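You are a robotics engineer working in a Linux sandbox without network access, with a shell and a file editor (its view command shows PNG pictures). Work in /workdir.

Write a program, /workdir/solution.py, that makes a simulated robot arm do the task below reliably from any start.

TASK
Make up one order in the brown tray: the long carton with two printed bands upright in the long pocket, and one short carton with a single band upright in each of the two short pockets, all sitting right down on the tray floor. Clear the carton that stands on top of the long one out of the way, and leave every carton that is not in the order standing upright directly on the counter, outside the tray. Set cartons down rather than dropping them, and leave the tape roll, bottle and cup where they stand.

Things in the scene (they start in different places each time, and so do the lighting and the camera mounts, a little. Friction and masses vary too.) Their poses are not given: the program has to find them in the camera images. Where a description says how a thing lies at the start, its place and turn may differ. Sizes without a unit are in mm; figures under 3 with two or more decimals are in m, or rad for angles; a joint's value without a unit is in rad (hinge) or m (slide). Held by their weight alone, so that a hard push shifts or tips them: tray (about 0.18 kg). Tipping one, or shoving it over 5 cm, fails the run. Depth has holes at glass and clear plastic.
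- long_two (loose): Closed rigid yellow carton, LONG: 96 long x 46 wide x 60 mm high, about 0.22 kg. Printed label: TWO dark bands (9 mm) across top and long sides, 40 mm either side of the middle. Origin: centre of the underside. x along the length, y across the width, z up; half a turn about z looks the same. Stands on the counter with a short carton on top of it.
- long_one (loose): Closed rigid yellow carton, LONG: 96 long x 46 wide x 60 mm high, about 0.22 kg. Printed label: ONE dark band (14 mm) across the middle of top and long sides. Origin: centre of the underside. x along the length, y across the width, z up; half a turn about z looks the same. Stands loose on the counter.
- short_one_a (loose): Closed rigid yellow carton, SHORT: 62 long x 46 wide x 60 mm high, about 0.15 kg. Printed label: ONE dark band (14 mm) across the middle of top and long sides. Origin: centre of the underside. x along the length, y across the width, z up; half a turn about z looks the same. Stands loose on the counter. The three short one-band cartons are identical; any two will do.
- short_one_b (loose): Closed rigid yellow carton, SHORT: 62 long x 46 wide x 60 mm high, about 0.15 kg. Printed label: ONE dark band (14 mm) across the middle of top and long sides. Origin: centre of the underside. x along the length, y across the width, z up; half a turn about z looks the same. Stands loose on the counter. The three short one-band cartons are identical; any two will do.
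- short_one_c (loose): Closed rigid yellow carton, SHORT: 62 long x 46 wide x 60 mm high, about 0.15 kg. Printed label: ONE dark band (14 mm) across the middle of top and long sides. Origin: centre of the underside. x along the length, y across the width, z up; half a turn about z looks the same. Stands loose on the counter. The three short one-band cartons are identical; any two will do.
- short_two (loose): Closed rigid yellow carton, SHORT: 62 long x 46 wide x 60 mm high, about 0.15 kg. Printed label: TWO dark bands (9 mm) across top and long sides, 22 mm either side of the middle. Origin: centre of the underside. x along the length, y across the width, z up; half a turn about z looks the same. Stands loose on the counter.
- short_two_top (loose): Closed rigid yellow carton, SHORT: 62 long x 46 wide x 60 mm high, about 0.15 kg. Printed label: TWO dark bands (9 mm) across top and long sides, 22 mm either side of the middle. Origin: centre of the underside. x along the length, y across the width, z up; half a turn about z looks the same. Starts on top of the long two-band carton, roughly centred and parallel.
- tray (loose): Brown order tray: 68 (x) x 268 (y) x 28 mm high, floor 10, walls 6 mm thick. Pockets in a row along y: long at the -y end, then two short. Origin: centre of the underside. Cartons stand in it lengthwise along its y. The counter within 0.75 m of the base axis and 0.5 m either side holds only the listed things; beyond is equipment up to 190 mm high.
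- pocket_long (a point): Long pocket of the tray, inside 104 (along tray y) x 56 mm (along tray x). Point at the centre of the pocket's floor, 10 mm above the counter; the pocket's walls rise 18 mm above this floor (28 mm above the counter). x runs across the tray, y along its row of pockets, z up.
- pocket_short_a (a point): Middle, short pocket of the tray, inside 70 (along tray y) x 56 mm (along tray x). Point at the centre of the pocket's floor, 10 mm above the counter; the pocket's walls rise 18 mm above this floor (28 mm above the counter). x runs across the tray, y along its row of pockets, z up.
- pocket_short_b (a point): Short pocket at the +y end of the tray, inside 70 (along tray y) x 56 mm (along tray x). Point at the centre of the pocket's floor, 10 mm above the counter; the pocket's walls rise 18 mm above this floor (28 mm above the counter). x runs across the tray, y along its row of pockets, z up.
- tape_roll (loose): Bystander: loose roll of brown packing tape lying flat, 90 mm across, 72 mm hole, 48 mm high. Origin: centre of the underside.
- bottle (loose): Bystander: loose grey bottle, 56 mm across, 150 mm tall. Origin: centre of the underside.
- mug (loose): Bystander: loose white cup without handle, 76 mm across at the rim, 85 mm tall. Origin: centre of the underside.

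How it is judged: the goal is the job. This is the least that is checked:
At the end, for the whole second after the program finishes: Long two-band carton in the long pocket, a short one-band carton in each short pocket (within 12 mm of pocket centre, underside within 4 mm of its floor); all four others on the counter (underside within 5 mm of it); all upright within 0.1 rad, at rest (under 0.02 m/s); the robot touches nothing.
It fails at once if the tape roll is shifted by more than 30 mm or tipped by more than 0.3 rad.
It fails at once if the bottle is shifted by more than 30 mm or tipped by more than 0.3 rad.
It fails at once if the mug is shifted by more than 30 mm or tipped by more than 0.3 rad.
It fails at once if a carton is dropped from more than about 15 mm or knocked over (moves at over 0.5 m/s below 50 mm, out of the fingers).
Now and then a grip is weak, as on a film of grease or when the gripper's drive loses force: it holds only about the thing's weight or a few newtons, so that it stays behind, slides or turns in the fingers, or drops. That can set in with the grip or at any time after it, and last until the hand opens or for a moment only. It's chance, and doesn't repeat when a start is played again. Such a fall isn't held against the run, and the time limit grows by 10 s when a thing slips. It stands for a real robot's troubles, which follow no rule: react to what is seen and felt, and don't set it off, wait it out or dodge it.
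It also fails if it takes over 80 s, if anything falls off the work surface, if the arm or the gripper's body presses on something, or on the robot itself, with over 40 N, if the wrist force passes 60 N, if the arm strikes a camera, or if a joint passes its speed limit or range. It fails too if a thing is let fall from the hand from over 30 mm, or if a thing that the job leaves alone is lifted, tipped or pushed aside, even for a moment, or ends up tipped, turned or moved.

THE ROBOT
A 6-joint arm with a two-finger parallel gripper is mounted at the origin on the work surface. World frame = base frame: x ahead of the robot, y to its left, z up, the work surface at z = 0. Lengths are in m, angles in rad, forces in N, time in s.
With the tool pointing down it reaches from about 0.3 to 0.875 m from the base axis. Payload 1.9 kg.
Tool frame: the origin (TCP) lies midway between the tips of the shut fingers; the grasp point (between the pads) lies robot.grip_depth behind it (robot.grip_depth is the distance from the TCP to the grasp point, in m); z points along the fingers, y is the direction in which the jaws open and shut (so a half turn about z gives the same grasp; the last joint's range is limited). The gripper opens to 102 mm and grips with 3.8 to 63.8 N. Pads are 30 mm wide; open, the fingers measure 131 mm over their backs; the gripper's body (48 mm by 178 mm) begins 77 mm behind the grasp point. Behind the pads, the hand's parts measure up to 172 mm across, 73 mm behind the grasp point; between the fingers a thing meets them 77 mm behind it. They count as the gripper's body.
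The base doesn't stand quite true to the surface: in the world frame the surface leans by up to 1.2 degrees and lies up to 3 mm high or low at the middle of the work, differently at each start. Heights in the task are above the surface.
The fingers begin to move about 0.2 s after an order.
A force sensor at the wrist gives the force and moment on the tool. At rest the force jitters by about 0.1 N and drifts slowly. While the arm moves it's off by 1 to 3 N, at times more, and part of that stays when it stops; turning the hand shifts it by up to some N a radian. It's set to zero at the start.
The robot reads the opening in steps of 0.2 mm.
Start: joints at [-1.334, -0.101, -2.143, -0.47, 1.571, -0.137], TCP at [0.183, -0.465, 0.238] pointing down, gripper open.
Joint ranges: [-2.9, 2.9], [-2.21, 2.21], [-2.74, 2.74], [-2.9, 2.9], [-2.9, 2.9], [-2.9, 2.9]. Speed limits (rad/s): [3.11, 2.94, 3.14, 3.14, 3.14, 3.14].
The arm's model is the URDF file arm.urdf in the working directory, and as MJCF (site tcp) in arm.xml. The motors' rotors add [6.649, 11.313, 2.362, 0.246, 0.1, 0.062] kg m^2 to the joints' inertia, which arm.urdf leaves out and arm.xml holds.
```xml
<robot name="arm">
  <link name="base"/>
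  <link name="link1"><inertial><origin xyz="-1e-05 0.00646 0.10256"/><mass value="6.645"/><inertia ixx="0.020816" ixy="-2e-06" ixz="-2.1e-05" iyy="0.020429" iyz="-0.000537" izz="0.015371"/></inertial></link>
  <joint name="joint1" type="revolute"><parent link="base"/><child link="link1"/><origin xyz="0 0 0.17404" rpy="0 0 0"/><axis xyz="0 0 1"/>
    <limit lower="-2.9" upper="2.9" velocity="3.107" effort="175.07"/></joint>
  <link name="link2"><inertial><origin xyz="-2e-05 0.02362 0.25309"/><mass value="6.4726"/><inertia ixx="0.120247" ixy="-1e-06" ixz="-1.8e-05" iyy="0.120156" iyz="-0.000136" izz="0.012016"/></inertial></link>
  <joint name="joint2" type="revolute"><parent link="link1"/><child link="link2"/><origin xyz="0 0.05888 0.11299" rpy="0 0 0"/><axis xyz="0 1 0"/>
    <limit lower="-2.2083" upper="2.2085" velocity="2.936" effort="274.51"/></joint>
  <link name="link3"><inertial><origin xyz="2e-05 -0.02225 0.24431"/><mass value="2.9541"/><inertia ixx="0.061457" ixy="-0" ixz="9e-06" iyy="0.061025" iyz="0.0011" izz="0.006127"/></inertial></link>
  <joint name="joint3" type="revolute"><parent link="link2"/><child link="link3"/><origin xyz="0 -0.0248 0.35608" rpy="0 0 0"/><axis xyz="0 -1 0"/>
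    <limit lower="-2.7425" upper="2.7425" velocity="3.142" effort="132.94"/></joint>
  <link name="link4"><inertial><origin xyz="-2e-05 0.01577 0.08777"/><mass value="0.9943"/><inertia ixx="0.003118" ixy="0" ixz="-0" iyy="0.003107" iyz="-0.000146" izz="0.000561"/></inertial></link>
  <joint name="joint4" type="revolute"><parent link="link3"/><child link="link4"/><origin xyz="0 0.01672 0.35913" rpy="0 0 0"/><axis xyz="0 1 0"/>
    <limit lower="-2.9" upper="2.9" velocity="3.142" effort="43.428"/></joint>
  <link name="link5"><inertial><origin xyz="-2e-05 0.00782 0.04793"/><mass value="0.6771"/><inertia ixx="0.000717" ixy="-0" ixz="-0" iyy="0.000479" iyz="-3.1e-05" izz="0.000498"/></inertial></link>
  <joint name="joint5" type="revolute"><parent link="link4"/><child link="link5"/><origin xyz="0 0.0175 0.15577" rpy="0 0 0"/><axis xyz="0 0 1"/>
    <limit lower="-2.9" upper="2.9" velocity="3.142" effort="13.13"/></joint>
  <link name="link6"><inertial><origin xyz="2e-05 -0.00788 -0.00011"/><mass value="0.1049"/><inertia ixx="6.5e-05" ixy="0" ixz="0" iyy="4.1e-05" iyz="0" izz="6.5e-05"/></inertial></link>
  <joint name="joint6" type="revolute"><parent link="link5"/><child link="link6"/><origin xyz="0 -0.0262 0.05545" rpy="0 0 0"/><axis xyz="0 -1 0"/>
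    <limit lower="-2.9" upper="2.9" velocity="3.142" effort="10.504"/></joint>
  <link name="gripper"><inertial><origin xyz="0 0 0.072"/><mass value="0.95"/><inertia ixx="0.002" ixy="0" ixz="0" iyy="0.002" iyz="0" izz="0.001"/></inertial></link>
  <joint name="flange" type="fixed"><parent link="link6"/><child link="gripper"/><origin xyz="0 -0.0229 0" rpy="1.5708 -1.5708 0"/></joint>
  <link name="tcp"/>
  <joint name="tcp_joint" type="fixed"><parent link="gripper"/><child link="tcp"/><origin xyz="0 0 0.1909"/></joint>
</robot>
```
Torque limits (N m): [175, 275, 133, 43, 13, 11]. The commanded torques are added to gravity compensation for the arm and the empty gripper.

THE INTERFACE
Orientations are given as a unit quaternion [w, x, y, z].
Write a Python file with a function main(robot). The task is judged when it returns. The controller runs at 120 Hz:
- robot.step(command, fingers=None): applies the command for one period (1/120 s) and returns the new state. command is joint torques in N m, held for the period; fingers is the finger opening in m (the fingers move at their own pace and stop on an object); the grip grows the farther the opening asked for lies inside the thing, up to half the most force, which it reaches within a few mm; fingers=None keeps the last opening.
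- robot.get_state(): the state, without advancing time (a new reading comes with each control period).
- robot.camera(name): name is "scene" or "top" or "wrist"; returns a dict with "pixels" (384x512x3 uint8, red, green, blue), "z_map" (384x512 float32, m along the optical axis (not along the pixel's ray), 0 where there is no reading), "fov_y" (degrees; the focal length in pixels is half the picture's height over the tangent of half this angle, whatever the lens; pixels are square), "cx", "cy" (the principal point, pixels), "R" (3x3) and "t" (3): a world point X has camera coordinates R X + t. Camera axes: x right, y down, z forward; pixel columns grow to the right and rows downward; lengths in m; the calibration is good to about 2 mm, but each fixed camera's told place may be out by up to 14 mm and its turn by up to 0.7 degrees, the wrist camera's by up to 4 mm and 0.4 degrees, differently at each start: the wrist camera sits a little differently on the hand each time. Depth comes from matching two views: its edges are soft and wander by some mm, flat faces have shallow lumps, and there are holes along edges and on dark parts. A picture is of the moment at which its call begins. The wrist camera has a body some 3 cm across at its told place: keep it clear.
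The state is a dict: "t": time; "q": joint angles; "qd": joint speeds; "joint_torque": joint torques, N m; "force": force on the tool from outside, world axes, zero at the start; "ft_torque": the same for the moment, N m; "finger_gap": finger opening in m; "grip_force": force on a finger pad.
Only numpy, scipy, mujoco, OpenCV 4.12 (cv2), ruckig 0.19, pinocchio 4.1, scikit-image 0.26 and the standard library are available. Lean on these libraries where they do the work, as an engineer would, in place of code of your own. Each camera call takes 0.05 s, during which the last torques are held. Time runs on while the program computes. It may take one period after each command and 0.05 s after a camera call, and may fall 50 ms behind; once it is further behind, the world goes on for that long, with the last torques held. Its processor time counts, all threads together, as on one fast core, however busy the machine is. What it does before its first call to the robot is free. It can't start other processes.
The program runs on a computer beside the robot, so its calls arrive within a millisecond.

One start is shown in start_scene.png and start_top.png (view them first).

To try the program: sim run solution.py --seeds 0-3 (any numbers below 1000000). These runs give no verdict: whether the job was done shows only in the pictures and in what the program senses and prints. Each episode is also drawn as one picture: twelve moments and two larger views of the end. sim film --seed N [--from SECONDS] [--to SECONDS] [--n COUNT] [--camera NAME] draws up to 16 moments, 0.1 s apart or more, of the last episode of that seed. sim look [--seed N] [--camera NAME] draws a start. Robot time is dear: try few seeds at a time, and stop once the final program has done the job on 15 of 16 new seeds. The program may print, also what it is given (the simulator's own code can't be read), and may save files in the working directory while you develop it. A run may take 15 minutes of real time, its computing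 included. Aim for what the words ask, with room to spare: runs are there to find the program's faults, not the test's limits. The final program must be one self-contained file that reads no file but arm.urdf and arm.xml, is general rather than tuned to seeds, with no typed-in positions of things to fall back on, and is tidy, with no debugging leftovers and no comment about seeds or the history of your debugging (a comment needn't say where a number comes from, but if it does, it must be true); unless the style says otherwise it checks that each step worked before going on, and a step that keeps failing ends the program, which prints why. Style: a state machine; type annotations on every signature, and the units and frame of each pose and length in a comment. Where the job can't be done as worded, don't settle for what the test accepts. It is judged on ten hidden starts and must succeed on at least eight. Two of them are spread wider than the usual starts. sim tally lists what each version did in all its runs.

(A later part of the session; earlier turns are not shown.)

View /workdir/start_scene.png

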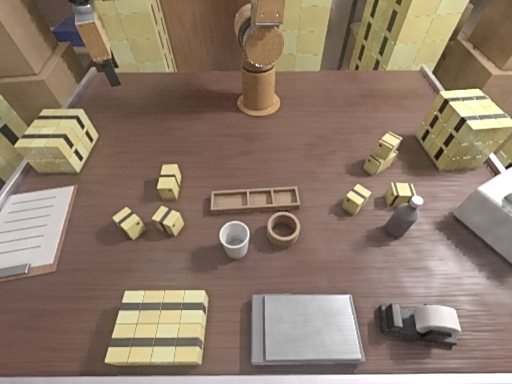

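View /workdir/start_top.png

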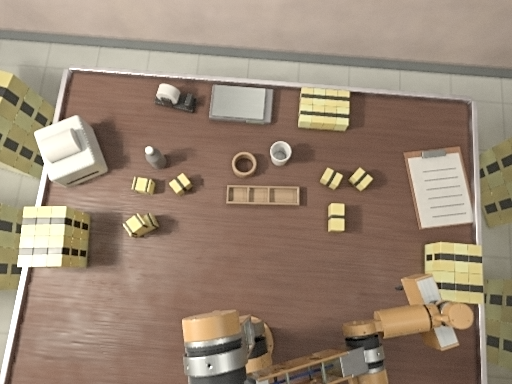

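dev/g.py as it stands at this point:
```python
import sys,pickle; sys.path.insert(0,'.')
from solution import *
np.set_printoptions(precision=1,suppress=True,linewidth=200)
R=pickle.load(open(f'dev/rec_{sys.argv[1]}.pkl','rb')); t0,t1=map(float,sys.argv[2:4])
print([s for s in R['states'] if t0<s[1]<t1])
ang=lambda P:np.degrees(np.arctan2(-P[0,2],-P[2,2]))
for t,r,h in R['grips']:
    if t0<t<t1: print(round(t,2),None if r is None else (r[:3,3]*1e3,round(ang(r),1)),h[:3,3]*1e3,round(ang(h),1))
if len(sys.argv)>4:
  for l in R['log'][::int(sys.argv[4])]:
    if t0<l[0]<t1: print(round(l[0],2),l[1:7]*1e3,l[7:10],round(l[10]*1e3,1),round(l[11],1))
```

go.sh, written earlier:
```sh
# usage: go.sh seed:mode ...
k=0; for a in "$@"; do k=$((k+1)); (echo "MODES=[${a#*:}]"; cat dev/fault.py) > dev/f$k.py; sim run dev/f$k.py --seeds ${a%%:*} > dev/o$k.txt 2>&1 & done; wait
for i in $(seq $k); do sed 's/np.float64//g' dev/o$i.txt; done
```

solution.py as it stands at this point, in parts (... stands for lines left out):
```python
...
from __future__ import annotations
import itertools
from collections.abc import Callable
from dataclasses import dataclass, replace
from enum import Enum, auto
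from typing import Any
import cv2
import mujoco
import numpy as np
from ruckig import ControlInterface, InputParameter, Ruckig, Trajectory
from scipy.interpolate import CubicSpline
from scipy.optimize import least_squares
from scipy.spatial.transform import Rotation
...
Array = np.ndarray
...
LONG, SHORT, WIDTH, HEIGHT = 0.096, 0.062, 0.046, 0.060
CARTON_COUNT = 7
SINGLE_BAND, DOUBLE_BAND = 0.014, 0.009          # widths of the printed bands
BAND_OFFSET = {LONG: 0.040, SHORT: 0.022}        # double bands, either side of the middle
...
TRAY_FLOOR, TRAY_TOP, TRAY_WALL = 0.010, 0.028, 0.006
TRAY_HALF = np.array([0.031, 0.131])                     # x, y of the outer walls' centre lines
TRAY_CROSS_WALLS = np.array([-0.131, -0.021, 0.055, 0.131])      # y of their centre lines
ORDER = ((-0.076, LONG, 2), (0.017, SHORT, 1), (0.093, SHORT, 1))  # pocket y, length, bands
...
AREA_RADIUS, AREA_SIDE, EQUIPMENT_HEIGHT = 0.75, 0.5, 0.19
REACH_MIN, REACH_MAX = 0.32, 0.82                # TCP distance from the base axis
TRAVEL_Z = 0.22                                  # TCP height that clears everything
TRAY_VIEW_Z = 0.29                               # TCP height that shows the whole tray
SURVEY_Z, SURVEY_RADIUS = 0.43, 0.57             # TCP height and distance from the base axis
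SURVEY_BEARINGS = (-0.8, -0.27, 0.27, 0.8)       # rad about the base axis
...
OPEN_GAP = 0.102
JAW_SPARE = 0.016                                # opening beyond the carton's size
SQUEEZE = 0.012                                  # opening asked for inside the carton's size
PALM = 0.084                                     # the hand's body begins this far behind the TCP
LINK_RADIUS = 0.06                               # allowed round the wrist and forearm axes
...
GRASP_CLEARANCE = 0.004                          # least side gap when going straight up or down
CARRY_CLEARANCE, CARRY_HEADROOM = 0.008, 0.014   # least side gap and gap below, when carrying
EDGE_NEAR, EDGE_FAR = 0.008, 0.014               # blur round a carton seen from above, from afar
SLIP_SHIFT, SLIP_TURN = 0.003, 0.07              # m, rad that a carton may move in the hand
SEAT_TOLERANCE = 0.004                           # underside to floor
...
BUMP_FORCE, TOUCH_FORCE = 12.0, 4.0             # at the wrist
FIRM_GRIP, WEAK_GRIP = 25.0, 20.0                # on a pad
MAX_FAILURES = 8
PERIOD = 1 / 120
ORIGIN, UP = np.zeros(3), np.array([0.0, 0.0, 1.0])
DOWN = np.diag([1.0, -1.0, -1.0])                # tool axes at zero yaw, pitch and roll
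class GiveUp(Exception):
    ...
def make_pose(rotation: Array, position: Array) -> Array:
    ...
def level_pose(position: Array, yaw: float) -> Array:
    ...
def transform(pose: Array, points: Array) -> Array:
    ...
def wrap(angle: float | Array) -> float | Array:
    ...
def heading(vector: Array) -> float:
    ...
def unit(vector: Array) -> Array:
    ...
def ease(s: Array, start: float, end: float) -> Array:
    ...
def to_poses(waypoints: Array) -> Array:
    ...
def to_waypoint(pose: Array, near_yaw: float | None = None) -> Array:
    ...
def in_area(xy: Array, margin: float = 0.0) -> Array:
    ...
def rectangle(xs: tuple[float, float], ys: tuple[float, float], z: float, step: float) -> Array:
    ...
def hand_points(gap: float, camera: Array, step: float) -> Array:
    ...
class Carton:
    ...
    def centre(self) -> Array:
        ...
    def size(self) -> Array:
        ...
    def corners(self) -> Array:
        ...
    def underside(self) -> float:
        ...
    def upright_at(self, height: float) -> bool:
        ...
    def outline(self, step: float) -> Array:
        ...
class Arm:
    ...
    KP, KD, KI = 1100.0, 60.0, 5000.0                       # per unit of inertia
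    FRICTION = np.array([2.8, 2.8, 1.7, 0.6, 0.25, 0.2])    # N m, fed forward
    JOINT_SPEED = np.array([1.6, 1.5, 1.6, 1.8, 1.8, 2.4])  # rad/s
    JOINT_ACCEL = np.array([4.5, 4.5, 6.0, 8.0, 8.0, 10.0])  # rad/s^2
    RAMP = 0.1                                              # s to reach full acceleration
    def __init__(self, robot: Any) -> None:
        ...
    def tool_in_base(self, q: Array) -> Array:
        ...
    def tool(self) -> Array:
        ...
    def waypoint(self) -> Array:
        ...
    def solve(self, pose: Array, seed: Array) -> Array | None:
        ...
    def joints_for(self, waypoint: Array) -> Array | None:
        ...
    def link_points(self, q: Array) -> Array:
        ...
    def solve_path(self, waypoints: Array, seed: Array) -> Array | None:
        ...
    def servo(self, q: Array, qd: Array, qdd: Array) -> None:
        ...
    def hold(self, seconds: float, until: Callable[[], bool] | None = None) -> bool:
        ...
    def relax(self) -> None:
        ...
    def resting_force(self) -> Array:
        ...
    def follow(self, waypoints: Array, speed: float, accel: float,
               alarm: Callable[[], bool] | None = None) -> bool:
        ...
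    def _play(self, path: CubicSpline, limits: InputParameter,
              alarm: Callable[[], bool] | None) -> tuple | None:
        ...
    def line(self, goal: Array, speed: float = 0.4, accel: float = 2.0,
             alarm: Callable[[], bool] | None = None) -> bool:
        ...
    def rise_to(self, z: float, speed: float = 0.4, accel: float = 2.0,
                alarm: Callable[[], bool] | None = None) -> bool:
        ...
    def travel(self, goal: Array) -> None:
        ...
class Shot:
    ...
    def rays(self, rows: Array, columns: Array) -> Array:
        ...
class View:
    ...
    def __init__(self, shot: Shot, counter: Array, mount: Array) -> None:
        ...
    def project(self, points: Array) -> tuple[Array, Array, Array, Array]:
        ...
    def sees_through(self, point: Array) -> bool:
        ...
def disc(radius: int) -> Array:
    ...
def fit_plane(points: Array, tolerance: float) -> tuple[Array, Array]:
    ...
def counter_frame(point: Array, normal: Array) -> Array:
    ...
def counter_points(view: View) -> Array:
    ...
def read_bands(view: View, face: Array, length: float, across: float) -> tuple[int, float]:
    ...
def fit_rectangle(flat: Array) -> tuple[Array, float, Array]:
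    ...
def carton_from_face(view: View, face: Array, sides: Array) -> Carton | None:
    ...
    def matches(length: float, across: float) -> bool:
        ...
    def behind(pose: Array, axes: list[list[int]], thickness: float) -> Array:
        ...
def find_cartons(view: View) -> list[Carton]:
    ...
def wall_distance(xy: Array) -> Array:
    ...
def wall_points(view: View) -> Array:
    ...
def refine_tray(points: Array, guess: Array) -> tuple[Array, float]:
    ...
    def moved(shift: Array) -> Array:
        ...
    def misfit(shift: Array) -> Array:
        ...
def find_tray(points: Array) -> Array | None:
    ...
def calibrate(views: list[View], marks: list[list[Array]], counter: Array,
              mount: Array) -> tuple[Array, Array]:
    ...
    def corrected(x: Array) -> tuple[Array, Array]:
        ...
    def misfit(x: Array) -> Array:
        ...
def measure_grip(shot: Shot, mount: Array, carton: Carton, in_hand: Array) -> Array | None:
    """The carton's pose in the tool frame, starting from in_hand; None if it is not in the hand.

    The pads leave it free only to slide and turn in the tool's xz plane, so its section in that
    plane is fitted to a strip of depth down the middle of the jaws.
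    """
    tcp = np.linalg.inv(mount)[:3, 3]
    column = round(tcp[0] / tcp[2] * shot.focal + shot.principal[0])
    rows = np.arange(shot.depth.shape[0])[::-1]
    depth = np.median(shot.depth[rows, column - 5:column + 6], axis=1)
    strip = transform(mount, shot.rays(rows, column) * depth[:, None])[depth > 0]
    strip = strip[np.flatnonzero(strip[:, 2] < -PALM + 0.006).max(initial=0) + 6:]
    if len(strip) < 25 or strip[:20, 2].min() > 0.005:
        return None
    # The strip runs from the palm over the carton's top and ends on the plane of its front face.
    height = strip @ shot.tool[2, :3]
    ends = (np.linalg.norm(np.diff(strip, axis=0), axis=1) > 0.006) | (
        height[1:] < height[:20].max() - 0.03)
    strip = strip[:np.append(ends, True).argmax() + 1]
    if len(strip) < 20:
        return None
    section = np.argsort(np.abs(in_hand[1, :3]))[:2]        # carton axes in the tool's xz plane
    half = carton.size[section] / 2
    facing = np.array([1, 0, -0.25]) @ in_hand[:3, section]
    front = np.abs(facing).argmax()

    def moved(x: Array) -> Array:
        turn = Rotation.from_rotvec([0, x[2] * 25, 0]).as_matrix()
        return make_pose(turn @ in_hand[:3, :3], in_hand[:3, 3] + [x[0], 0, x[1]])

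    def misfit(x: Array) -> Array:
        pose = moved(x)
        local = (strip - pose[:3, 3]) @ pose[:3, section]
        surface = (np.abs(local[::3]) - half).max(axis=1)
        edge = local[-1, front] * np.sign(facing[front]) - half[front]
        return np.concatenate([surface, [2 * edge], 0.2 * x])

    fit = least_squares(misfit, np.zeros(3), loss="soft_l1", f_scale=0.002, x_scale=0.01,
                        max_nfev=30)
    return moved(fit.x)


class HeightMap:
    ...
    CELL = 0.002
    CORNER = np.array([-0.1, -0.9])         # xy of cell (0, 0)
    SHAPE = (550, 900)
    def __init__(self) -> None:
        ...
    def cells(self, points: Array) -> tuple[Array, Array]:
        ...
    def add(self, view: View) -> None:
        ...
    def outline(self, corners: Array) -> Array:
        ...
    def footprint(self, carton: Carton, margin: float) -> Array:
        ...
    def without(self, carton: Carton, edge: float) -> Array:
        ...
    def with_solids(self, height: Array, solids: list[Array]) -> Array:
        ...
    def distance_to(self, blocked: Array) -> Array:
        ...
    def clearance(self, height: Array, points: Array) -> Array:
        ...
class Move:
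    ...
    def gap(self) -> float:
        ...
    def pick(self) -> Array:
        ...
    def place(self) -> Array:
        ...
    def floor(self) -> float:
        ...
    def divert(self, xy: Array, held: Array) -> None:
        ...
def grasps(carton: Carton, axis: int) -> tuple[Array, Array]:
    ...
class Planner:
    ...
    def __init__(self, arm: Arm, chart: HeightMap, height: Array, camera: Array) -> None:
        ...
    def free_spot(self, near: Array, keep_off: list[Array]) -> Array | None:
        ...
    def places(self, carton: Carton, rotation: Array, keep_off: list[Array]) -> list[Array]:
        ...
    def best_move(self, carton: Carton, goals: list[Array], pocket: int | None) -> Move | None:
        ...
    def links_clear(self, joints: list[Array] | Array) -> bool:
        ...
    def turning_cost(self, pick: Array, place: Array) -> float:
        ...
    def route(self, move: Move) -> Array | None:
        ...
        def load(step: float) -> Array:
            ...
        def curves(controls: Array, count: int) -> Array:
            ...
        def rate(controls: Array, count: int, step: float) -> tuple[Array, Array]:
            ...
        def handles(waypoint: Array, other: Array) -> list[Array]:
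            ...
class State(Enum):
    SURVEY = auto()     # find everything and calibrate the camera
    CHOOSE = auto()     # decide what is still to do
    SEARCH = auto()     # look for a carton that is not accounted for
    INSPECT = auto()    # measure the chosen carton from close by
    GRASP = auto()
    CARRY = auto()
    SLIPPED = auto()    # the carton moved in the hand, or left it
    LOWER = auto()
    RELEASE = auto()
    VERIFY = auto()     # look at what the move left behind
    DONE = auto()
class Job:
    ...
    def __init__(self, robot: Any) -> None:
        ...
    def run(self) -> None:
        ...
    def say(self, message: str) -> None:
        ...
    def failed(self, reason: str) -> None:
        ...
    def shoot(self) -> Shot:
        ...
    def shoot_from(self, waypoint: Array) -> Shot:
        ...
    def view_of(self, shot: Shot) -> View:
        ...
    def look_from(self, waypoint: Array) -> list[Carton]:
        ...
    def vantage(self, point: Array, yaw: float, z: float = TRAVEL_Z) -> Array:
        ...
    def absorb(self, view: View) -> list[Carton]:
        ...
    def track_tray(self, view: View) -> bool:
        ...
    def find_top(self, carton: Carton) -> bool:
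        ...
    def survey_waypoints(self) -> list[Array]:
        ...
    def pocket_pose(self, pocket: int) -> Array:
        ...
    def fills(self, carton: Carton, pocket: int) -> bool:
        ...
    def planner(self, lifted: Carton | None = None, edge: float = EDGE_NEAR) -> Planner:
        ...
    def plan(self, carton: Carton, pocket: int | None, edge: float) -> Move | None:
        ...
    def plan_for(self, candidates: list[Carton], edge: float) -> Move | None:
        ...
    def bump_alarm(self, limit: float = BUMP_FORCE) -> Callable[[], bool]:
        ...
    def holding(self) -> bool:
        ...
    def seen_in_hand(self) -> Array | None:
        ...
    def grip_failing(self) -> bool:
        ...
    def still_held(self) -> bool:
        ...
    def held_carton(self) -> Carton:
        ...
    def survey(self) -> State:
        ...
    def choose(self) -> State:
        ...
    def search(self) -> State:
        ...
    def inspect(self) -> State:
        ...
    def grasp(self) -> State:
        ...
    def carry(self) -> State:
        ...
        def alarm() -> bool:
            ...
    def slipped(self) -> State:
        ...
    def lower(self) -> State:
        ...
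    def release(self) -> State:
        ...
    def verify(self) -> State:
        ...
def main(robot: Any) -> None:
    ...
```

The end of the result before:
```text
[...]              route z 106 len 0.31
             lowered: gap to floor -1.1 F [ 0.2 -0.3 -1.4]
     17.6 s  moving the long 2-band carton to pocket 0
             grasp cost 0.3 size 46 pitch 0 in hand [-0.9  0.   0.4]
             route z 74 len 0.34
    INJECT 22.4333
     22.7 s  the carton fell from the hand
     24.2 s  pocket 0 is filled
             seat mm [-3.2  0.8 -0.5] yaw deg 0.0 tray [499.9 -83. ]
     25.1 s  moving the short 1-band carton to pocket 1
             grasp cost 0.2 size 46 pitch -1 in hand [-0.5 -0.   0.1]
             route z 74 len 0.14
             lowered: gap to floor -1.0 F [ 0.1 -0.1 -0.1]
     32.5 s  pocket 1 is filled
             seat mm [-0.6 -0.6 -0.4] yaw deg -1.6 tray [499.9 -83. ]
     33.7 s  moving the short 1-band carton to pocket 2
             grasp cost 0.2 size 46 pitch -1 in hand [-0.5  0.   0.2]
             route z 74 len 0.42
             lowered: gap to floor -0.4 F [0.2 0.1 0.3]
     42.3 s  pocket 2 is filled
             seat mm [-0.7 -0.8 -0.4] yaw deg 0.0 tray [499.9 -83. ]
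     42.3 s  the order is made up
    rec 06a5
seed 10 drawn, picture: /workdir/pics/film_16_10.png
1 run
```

```bash
cd /workdir; python dev/g.py 96bb 20.9 21.9 6; python dev/g.py 55c4 18 19 6; cat > dev/s.py <<'E'
import sys,pickle; sys.path.insert(0,'.')
from solution import *
out=[]
for k,T in zip(sys.argv[1::2],sys.argv[2::2]):
  R=pickle.load(open(f'dev/rec_{k}.pkl','rb')); x=[x for x in R['hand'] if x[0]>float(T)]
  if not x: continue
  t,s,M,h,L=x[0]
  s['depth']=s['depth'].astype('f4'); sh=Shot(**s); rows=np.arange(384); tcp=np.linalg.inv(M)[:3,3]; col=round(tcp[0]/tcp[2]*sh.focal+sh.principal[0])
  P=transform(M,sh.rays(rows,col)*np.median(sh.depth[:,col-5:col+6],axis=1)[:,None]); b=np.full((750,750,3),255,'u1')
  f=lambda p:(int(375+p[0]*4000),int(450+p[2]*4000))
  for p in Carton(h,L,1).corners: cv2.circle(b,f(p),5,(0,0,255),-1)
  r=measure_grip(sh,M,Carton(h,L,1),h)
  if r is not None:
    for p in Carton(r,L,1).corners: cv2.circle(b,f(p),4,(255,0,0),-1)
  for p in P: cv2.circle(b,f(p),1,(0,0,0),-1)
  out.append(b)
cv2.imwrite('pics/a.png',np.hstack(out))
E
python dev/s.py 96bb 21 55c4 18.3 55c4 18.7
```

View /workdir/pics/a.png

```text
[('grasp', 21.69)]
21.69 None [-9.2  0.   9.2] -45.1
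20.92 [-0.2  0.  -0.1 -0.2  0.6 -1.1] [-0.8 -0.   0.2] 102.0 0.0
20.97 [-0.1  0.1 -0.1 -0.2  0.7 -1.3] [-0.4  0.6  0.5] 102.0 0.0
21.02 [-0.1  0.  -0.  -0.1  0.8 -1. ] [-0.1  0.9  1. ] 102.0 0.0
21.07 [-0.1  0.  -0.  -0.1  0.7 -0.7] [-0.5  0.7  1. ] 102.0 0.0
21.12 [-0.  -0.  -0.  -0.   0.5 -0.5] [-0.2  1.5  0.1] 102.0 0.0
21.17 [-0.  -0.   0.  -0.   0.4 -0.4] [-0.5  0.9 -1.1] 102.0 0.0
21.22 [-0.   0.1  0.   0.   0.3 -0.3] [-0.9  0.9 -0.6] 102.0 0.0
21.27 [-0.   0.2  0.1  0.1  0.3 -0.3] [-0.1  1.3 -1. ] 102.0 0.0
21.32 [-0.   0.1  0.   0.1  0.2 -0.4] [-0.6  0.7 -0.5] 102.0 0.0
21.37 [-0.   0.2  0.   0.2  0.2 -0.4] [-0.1  0.8  0.1] 102.0 0.0
21.42 [-0.   0.2  0.1  0.   0.2 -0.4] [-0.4  1.   0.6] 102.0 0.0
21.47 [-0.   0.1  0.1  0.   0.2 -0.4] [-0.4  0.9  0.6] 102.0 0.0
21.52 [-0.   0.1  0.1  0.1  0.2 -0.4] [-0.4  1.   0.8] 102.0 0.0
21.57 [-0.   0.   0.1  0.   0.2 -0.4] [-0.4  0.8  0.7] 102.0 0.0
21.62 [-0.   0.   0.1  0.1  0.2 -0.4] [-0.4  1.   0.8] 102.0 0.0
21.67 [-0.   0.   0.1  0.1  0.  -0.3] [-0.4  0.9  0.9] 98.5 0.0
21.77 [-0.   0.   0.1  0.1 -0.   0.3] [-0.5  1.1  1.9] 95.9 31.9
21.82 [-0.   0.   0.1  0.1 -0.   0.3] [-0.2  1.2  2.1] 95.9 31.9
21.87 [-0.   0.   0.1  0.1 -0.   0.3] [-0.5  1.   2.1] 95.9 31.9
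[('grasp', 18.48), ('carry', 18.78), ('slipped', 18.78)]
18.48 (array([-0.1,  0. , -0.2]), np.float64(45.0)) [-0.  0.  0.] 45.2
18.78 (array([3.3, 0. , 1.9]), np.float64(45.0)) [-0.1  0.  -0.2] 45.0
18.78 (array([3.2, 0. , 2. ]), np.float64(44.9)) [3.3 0.  1.9] 45.0
18.02 [ 0.   0.1 -0.   0.  -0.1 -1.1] [-0.3  0.4 -1.5] 62.0 0.0
18.08 [-0.   0.1 -0.2  0.  -0.  -1.2] [ 0.   0.4 -1.8] 62.0 0.0
18.12 [-0.   0.2 -0.3  0.  -0.  -0.8] [-0.2  0.1 -1. ] 62.0 0.0
18.18 [-0.   0.2 -0.3 -0.  -0.  -0.6] [-0.1  0.3 -0.2] 62.0 0.0
18.23 [-0.   0.1 -0.2 -0.1 -0.  -0.4] [-0.2  0.2 -0.6] 62.0 0.0
18.27 [-0.   0.1 -0.1 -0.1  0.  -0.3] [-0.1  0.5 -0.5] 62.0 0.0
18.32 [ 0.   0.1 -0.1 -0.1  0.1 -0.2] [ 0.1  0.3 -0.6] 62.0 0.0
18.38 [ 0.   0.  -0.1 -0.1  0.1 -0.2] [-0.1  0.4 -0.5] 62.0 0.0
18.42 [ 0.  -0.  -0.1 -0.1  0.1 -0.1] [-0.1  0.2 -0.5] 55.4 0.0
18.48 [ 0.   0.  -0.1 -0.   0.  -0.1] [-0.1  0.5  0.2] 45.9 31.9
18.58 [ 0.   0.  -0.1 -0.   0.  -0.1] [-0.   0.4  0.2] 45.9 31.9
18.62 [ 0.  -0.2 -0.   0.2  0.1 -0.1] [ 0.5  0.5 -2. ] 45.9 31.9
18.68 [ 0.  -0.3  0.1  0.7  1.3 -0.1] [ 0.1  0.5 -3.2] 45.9 17.9
18.73 [ 0.   0.   0.3  0.9  1.3 -0. ] [-0.2  0.3 -0.2] 46.0 9.7
18.77 [ 0.1 -0.2  0.4  0.9  1.2 -0. ] [ 0.3  0.  -0.2] 46.0 9.1
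18.92 [ 0.2 -0.2  0.2  0.6  1.1  0.2] [ 0.3 -0.1 -1.2] 46.0 9.0
18.98 [ 0.2 -0.1  0.2  0.1  1.   1.2] [-0.4 -0.  -0.7] 46.0 9.0
```

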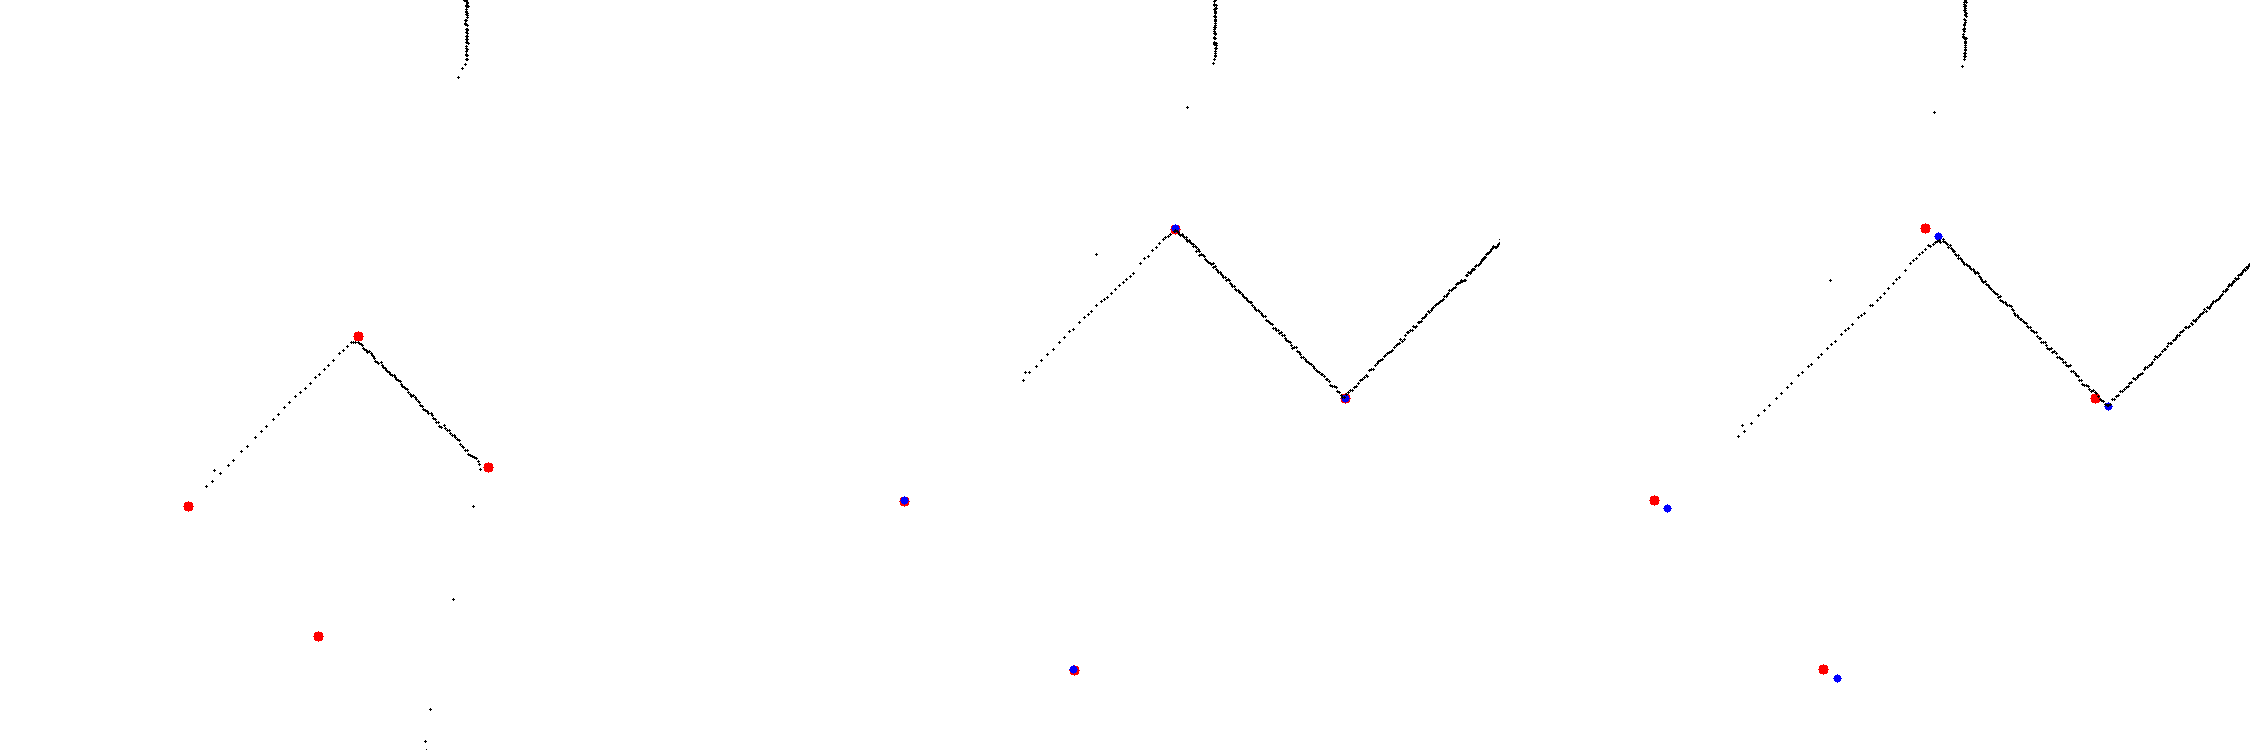

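```bash
cd /workdir; python - <<'E'
exec(open('dev/ed.py').read())
between("    strip = strip[np.flatnonzero(strip[:, 2] < -PALM","    section = np.argsort",'''    strip = strip[np.flatnonzero(strip[:, 2] < -PALM + 0.006).max(initial=0) + 4:]
    jumps = np.flatnonzero(np.linalg.norm(np.diff(strip, axis=0), axis=1) > 0.006)
    strip = next((run for run in np.split(strip, jumps + 1) if len(run) > 25), None)
    if strip is None or strip[:40, 2].min() > 0.005:
        return None
    # The strip runs from the palm over the carton's top and ends on the plane of its front face.
    height = strip @ shot.tool[2, :3]
    sunk = np.append(height[20:] < height[:20].max() - 0.03, True)
    strip = strip[:20 + sunk.argmax()]
''')
open('solution.py','w').write(s)
E
cat > dev/allg.py <<'E'
import sys,pickle,glob; sys.path.insert(0,'.')
from solution import *
for f in glob.glob('dev/rec_*.pkl'):
  R=pickle.load(open(f,'rb')); e=[]
  for t,s,M,h,L in R.get('hand',[]):
    s['depth']=s['depth'].astype('f4'); r=measure_grip(Shot(**s),M,Carton(h,L,1),h)
    if r is None: e.append((99,99)); continue
    c=np.linalg.inv(h)@r; e.append((np.linalg.norm(c[:3,3])*1e3,np.degrees(Rotation.from_matrix(c[:3,:3]).magnitude())))
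  if e: print(f,len(e),np.sort(e,axis=0)[-5:].T.round(1).tolist())
E
python dev/allg.py; bash dev/go.sh "1:('lay',2,'x')" "8:('lay',2,'y')" "9:('drop',3,0.065)" "10:('drop',2,0.075)"
```

```text
dev/rec_06a5.pkl 61 [[0.5, 0.5, 0.5, 0.7, 1.0], [0.5, 0.5, 0.6, 0.7, 0.7]]
dev/rec_c1b0.pkl 62 [[0.4, 0.4, 0.7, 0.9, 16.7], [0.5, 0.5, 0.5, 0.6, 0.6]]
dev/rec_5ab9.pkl 62 [[0.5, 0.7, 1.0, 2.7, 3.3], [0.3, 0.3, 0.3, 0.3, 0.3]]
dev/rec_84da.pkl 49 [[0.4, 0.8, 0.9, 1.0, 1.6], [0.4, 0.4, 0.4, 0.5, 0.5]]
dev/rec_f3a6.pkl 12 [[0.3, 0.3, 0.4, 0.5, 0.5], [0.1, 0.4, 0.4, 0.4, 0.6]]
dev/rec_55c4.pkl 61 [[0.7, 0.7, 0.9, 3.2, 3.9], [0.4, 0.4, 0.4, 0.5, 0.6]]
dev/rec_96bb.pkl 27 [[0.9, 1.0, 1.0, 1.0, 1.1], [0.5, 0.5, 0.9, 1.0, 1.0]]
dev/rec_9ede.pkl 93 [[0.5, 0.5, 0.6, 1.0, 2.0], [1.3, 1.4, 1.4, 1.4, 1.5]]
dev/rec_8d6b.pkl 98 [[0.8, 0.8, 0.9, 0.9, 1.1], [1.1, 1.2, 1.2, 1.3, 1.3]]
dev/rec_c489.pkl 60 [[0.3, 0.4, 0.4, 0.4, 0.7], [0.3, 0.3, 0.4, 0.4, 0.5]]
seed 1: stopped at 70.81 s: the program stopped with an error, or used up its computing time (70.81 s, 0.85 s of it while the program computed)
  peaks (forces smoothed over 0.04 s; joint_speed as a share of its limit): {'wrist_N': 10.13, 'joint_speed': 0.76}
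  printed:
    Traceback (most recent call last):
      File "/workdir/dev/f1.py", line 38, in main
        _main(robot)
        ~~~~~^^^^^^^
      File "<string>", line 31, in main
    OSError: [Errno 27] File too large
    MODE ('lay', 2, 'x')
      7.1 s  found the tray and 6 cartons
      mount [  69.5   17.9 -170.2] told [  67.9   15.4 -170.2] tray [444.  -30.4] 0.224 [(62, 2, (59.9)), (96, 1, (-0.0)), (62, 2, (0.1)), (62, 1, (0.0)), (62, 1, (-0.3)), (62, 1, (-0.2))]
      8.2 s  moving the short 2-band carton to the counter
             grasp cost 0.1 size 46 pitch 0 in hand [-0.1  0.   0.2]
             route z 106 len 0.35
             lowered: gap to floor -0.1 F [-0.8 -0.1 -0.8]
     19.0 s  moving the long 2-band carton to the counter
             grasp cost 4.7 size 96 pitch -45 in hand [-9.8 -0.   9.9]
             route z 76 len 0.31
             lowered: gap to floor 0.7 F [ 0.7 -0.8  9.7]
     31.6 s  moving the long 2-band carton to the counter
             grasp cost 4.2 size 96 pitch 45 in hand [-0.3 -0.  -0.2]
             route z 62 len 0.00
             lowered: gap to floor -0.9 F [-0.4  1.1  1.1]
     42.9 s  moving the long 2-band carton to pocket 0
             grasp cost 0.1 size 46 pitch 0 in hand [-0.7  0.   0.3]
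             route z 75 len 0.15
             lowered: gap to floor -0.3 F [ 0.2  0.1 -0.1]
     50.6 s  pocket 0 is filled
             seat mm [-1.2 -0.1 -0.1] yaw deg 0.0 tray [444.  -30.4]
     51.8 s  moving the short 1-band carton to pocket 1
     53.5 s  the fingers did not get a firm hold
             grasp cost 0.1 size 46 pitch 0 in hand [0. 0. 0.]
     55.2 s  pocket 1 is not filled
             seat mm [-94.2  -0.1  -0.1] yaw deg 0.0 tray [444.  -30.4]
     55.6 s  moving the short 1-band carton to pocket 1
     57.4 s  the fingers did not get a firm hold
             grasp cost 0.1 size 46 pitch 0 in hand [ 0. -0.  0.]
     59.0 s  pocket 1 is not filled
             seat mm [-94.2  -0.1  -0.1] yaw deg 0.0 tray [444.  -30.4]
     59.5 s  moving the short 1-band carton to pocket 1
     61.2 s  the fingers did not get a firm hold
             grasp cost 0.1 size 46 pitch 0 in hand [ 0. -0.  0.]
     62.9 s  pocket 1 is not filled
             seat mm [-94.2  -0.1  -0.1] yaw deg 0.0 tray [444.  -30.4]
     63.3 s  moving the short 1-band carton to pocket 1
     65.1 s  the fingers did not get a firm hold
             grasp cost 0.1 size 46 pitch 0 in hand [-0.  0. -0.]
     66.7 s  pocket 1 is not filled
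             seat mm [-94.2  -0.1  -0.1] yaw deg 0.0 tray [444.  -30.4]
     67.2 s  moving the short 1-band carton to pocket 1
     69.0 s  the fingers did not get a firm hold
             grasp cost 0.1 size 46 pitch 0 in hand [ 0. -0.  0.]
     70.6 s  pocket 1 is not filled
             seat mm [-94.2  -0.1  -0.1] yaw deg 0.0 tray [444.  -30.4]
     70.6 s  giving up: 10 steps have failed, as listed above
    rec 96bb
seed 1 drawn, picture: /workdir/pics/film_17_1.png
1 run
seed 8: ran (63.81 s, 0.57 s of it while the program computed)
  peaks (forces smoothed over 0.04 s; joint_speed as a share of its limit): {'wrist_N': 4.15, 'joint_speed': 0.76}
  printed:
    MODE ('lay', 2, 'y')
      6.8 s  found the tray and 6 cartons
      mount [  68.6   17.  -170.2] told [  67.9   15.4 -170.2] tray [450.4 162. ] 0.146 [(62, 1, (-0.3)), (62, 2, (0.2)), (62, 2, (59.4)), (62, 1, (-0.3)), (62, 1, (-0.3)), (96, 1, (-0.3))]
      7.8 s  moving the short 2-band carton to the counter
             grasp cost 0.1 size 46 pitch 0 in hand [-0.6  0.   0.5]
             route z 106 len 0.21
             lowered: gap to floor -1.0 F [-0.4  0.4 -0.2]
     16.0 s  moving the long 2-band carton to the counter
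             grasp cost 2.3 size 46 pitch 45 in hand [ 0.   0.  -0.3]
             route z 80 len 0.36
             lowered: gap to floor -2.0 F [ 0.1  1.7 -0.8]
     26.7 s  moving the long 0-band carton to the counter
             grasp cost 2.3 size 46 pitch -45 in hand [-1.2  0.   0.9]
             route z 82 len 0.00
             lowered: gap to floor -0.2 F [-0.6  0.4 -1.1]
     35.4 s  moving the long 2-band carton to pocket 0
             grasp cost 0.1 size 46 pitch -0 in hand [-0.7 -0.   0.5]
             route z 75 len 0.45
             lowered: gap to floor -0.8 F [-0.3  0.4 -0.6]
     43.7 s  pocket 0 is filled
             seat mm [-0.9 -0.4 -0.5] yaw deg -0.1 tray [450.4 162. ]
     44.8 s  moving the short 1-band carton to pocket 1
             grasp cost 0.1 size 46 pitch 0 in hand [-0.6 -0.   0.5]
             route z 74 len 0.22
             lowered: gap to floor -0.7 F [0.1 0.  0.8]
     52.3 s  pocket 1 is filled
             seat mm [-0.6 -0.5 -0.6] yaw deg 1.0 tray [450.4 162. ]
     53.6 s  moving the short 1-band carton to pocket 2
             grasp cost 0.0 size 46 pitch -0 in hand [-0.8 -0.   0.4]
             route z 74 len 0.47
             lowered: gap to floor -0.8 F [0.  0.  1.8]
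     62.3 s  pocket 2 is filled
             seat mm [-0.6 -0.8 -0.4] yaw deg -0.0 tray [450.4 162. ]
     62.3 s  the order is made up
    rec 55c4
seed 8 drawn, picture: /workdir/pics/film_18_8.png
1 run
seed 9: stopped at 71.88 s: the program stopped with an error, or used up its computing time (71.88 s, 2.43 s of it while the program computed)
  peaks (forces smoothed over 0.04 s; joint_speed as a share of its limit): {'wrist_N': 4.87, 'joint_speed': 0.76}
  printed:
    Traceback (most recent call last):
      File "/workdir/dev/f3.py", line 24, in main
        return _main(P())
      File "<string>", line 31, in main
    OSError: [Errno 27] File too large
    MODE ('drop', 3, 0.065)
      7.2 s  found the tray and 6 cartons
      mount [  68.7   13.9 -170.2] told [  67.9   15.4 -170.2] tray [510.2 -67.6] 0.139 [(96, 1, (-0.1)), (62, 1, (-0.3)), (62, 2, (59.8)), (62, 1, (0.0)), (62, 2, (0.2)), (62, 1, (-0.4))]
      8.3 s  moving the short 2-band carton to the counter
             grasp cost 0.1 size 46 pitch 1 in hand [-0.9  0.   0.4]
             route z 107 len 0.17
             lowered: gap to floor -1.2 F [-0.2 -0.2 -0.7]
     16.3 s  moving the long 2-band carton to pocket 0
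             grasp cost 0.1 size 46 pitch 0 in hand [-0.7  0.   0.4]
             route z 74 len 0.44
             lowered: gap to floor -0.9 F [-0.  -1.1  0.2]
     24.4 s  pocket 0 is filled
             seat mm [-0.4 -0.6 -0.5] yaw deg -0.2 tray [510.2 -67.6]
     25.4 s  moving the short 1-band carton to pocket 1
             grasp cost 0.2 size 46 pitch -1 in hand [-1.4  0.   0.3]
             route z 74 len 0.17
    INJECT 28.7667
     29.2 s  the carton fell from the hand
     30.7 s  pocket 1 is not filled
             seat mm [2.6 0.8 1.8] yaw deg 0.5 tray [510.2 -67.6]
     35.0 s  moving the short 1-band carton to the counter
             grasp cost 2.5 size 60 pitch 0 in hand [-0.4  0.  13.5]
             route z 87 len 0.20
             lowered: gap to floor -0.9 F [-0.4  0.4 -0.4]
     45.3 s  moving the short 1-band carton to the counter
             grasp cost 3.8 size 62 pitch -46 in hand [-1.7  0.   0.1]
             route z 62 len 0.00
             lowered: gap to floor -0.7 F [-1.   0.3 -1.2]
     55.2 s  moving the short 1-band carton to pocket 1
             grasp cost 0.2 size 46 pitch 0 in hand [-0.9 -0.   0.4]
             route z 74 len 0.20
             lowered: gap to floor -0.9 F [-0.8 -0.2  2.8]
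     62.7 s  pocket 1 is filled
             seat mm [-1.2 -0.5 -0.5] yaw deg -1.0 tray [510.2 -67.6]
     63.9 s  moving the short 1-band carton to pocket 2
             grasp cost 0.1 size 46 pitch -0 in hand [-0.9  0.   0.3]
             route z 92 len 0.24
             lowered: gap to floor -0.8 F [-0.5 -0.5  0.7]
     71.6 s  pocket 2 is filled
             seat mm [-1.3 -0.6 -0.5] yaw deg 0.3 tray [510.2 -67.6]
     71.6 s  the order is made up
    rec 84da
seed 9 drawn, picture: /workdir/pics/film_20_9.png
1 run
seed 10: ran (44.04 s, 0.65 s of it while the program computed)
  peaks (forces smoothed over 0.04 s; joint_speed as a share of its limit): {'wrist_N': 4.3, 'joint_speed': 0.76}
  printed:
    MODE ('drop', 2, 0.075)
      7.3 s  found the tray and 6 cartons
      mount [  70.3   17.5 -170.2] told [  67.9   15.4 -170.2] tray [499.9 -82.8] -0.175 [(62, 1, (-0.0)), (62, 2, (59.8)), (96, 1, (-0.2)), (62, 2, (-0.0)), (62, 1, (-0.1)), (62, 1, (-0.1))]
      8.9 s  moving the short 2-band carton to the counter
             grasp cost 0.1 size 46 pitch 0 in hand [-0.7  0.   0.3]
             route z 107 len 0.31
             lowered: gap to floor -0.6 F [ 0.5 -0.4 -0.1]
     17.6 s  moving the long 2-band carton to pocket 0
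             grasp cost 0.3 size 46 pitch 0 in hand [-0.6 -0.   0.4]
             route z 75 len 0.34
    INJECT 22.325
     22.7 s  the carton fell from the hand
     24.2 s  pocket 0 is filled
             seat mm [-5.   0.9 -0.5] yaw deg -1.1 tray [499.9 -82.8]
     25.2 s  moving the short 1-band carton to pocket 1
             grasp cost 0.2 size 46 pitch -0 in hand [-0.   0.   0.3]
             route z 74 len 0.14
             lowered: gap to floor -1.0 F [ 0.1  0.2 -0.9]
     32.6 s  pocket 1 is filled
             seat mm [-0.6 -0.7 -0.4] yaw deg -0.5 tray [499.9 -82.8]
     33.8 s  moving the short 1-band carton to pocket 2
             grasp cost 0.2 size 46 pitch -1 in hand [-0.3  0.   0.2]
             route z 74 len 0.42
             lowered: gap to floor -0.8 F [-0.5  0.   1.2]
     42.5 s  pocket 2 is filled
             seat mm [-0.3 -1.1 -0.5] yaw deg 0.5 tray [499.9 -82.8]
     42.5 s  the order is made up
    rec 06a5
seed 10 drawn, picture: /workdir/pics/film_19_10.png
1 run
```

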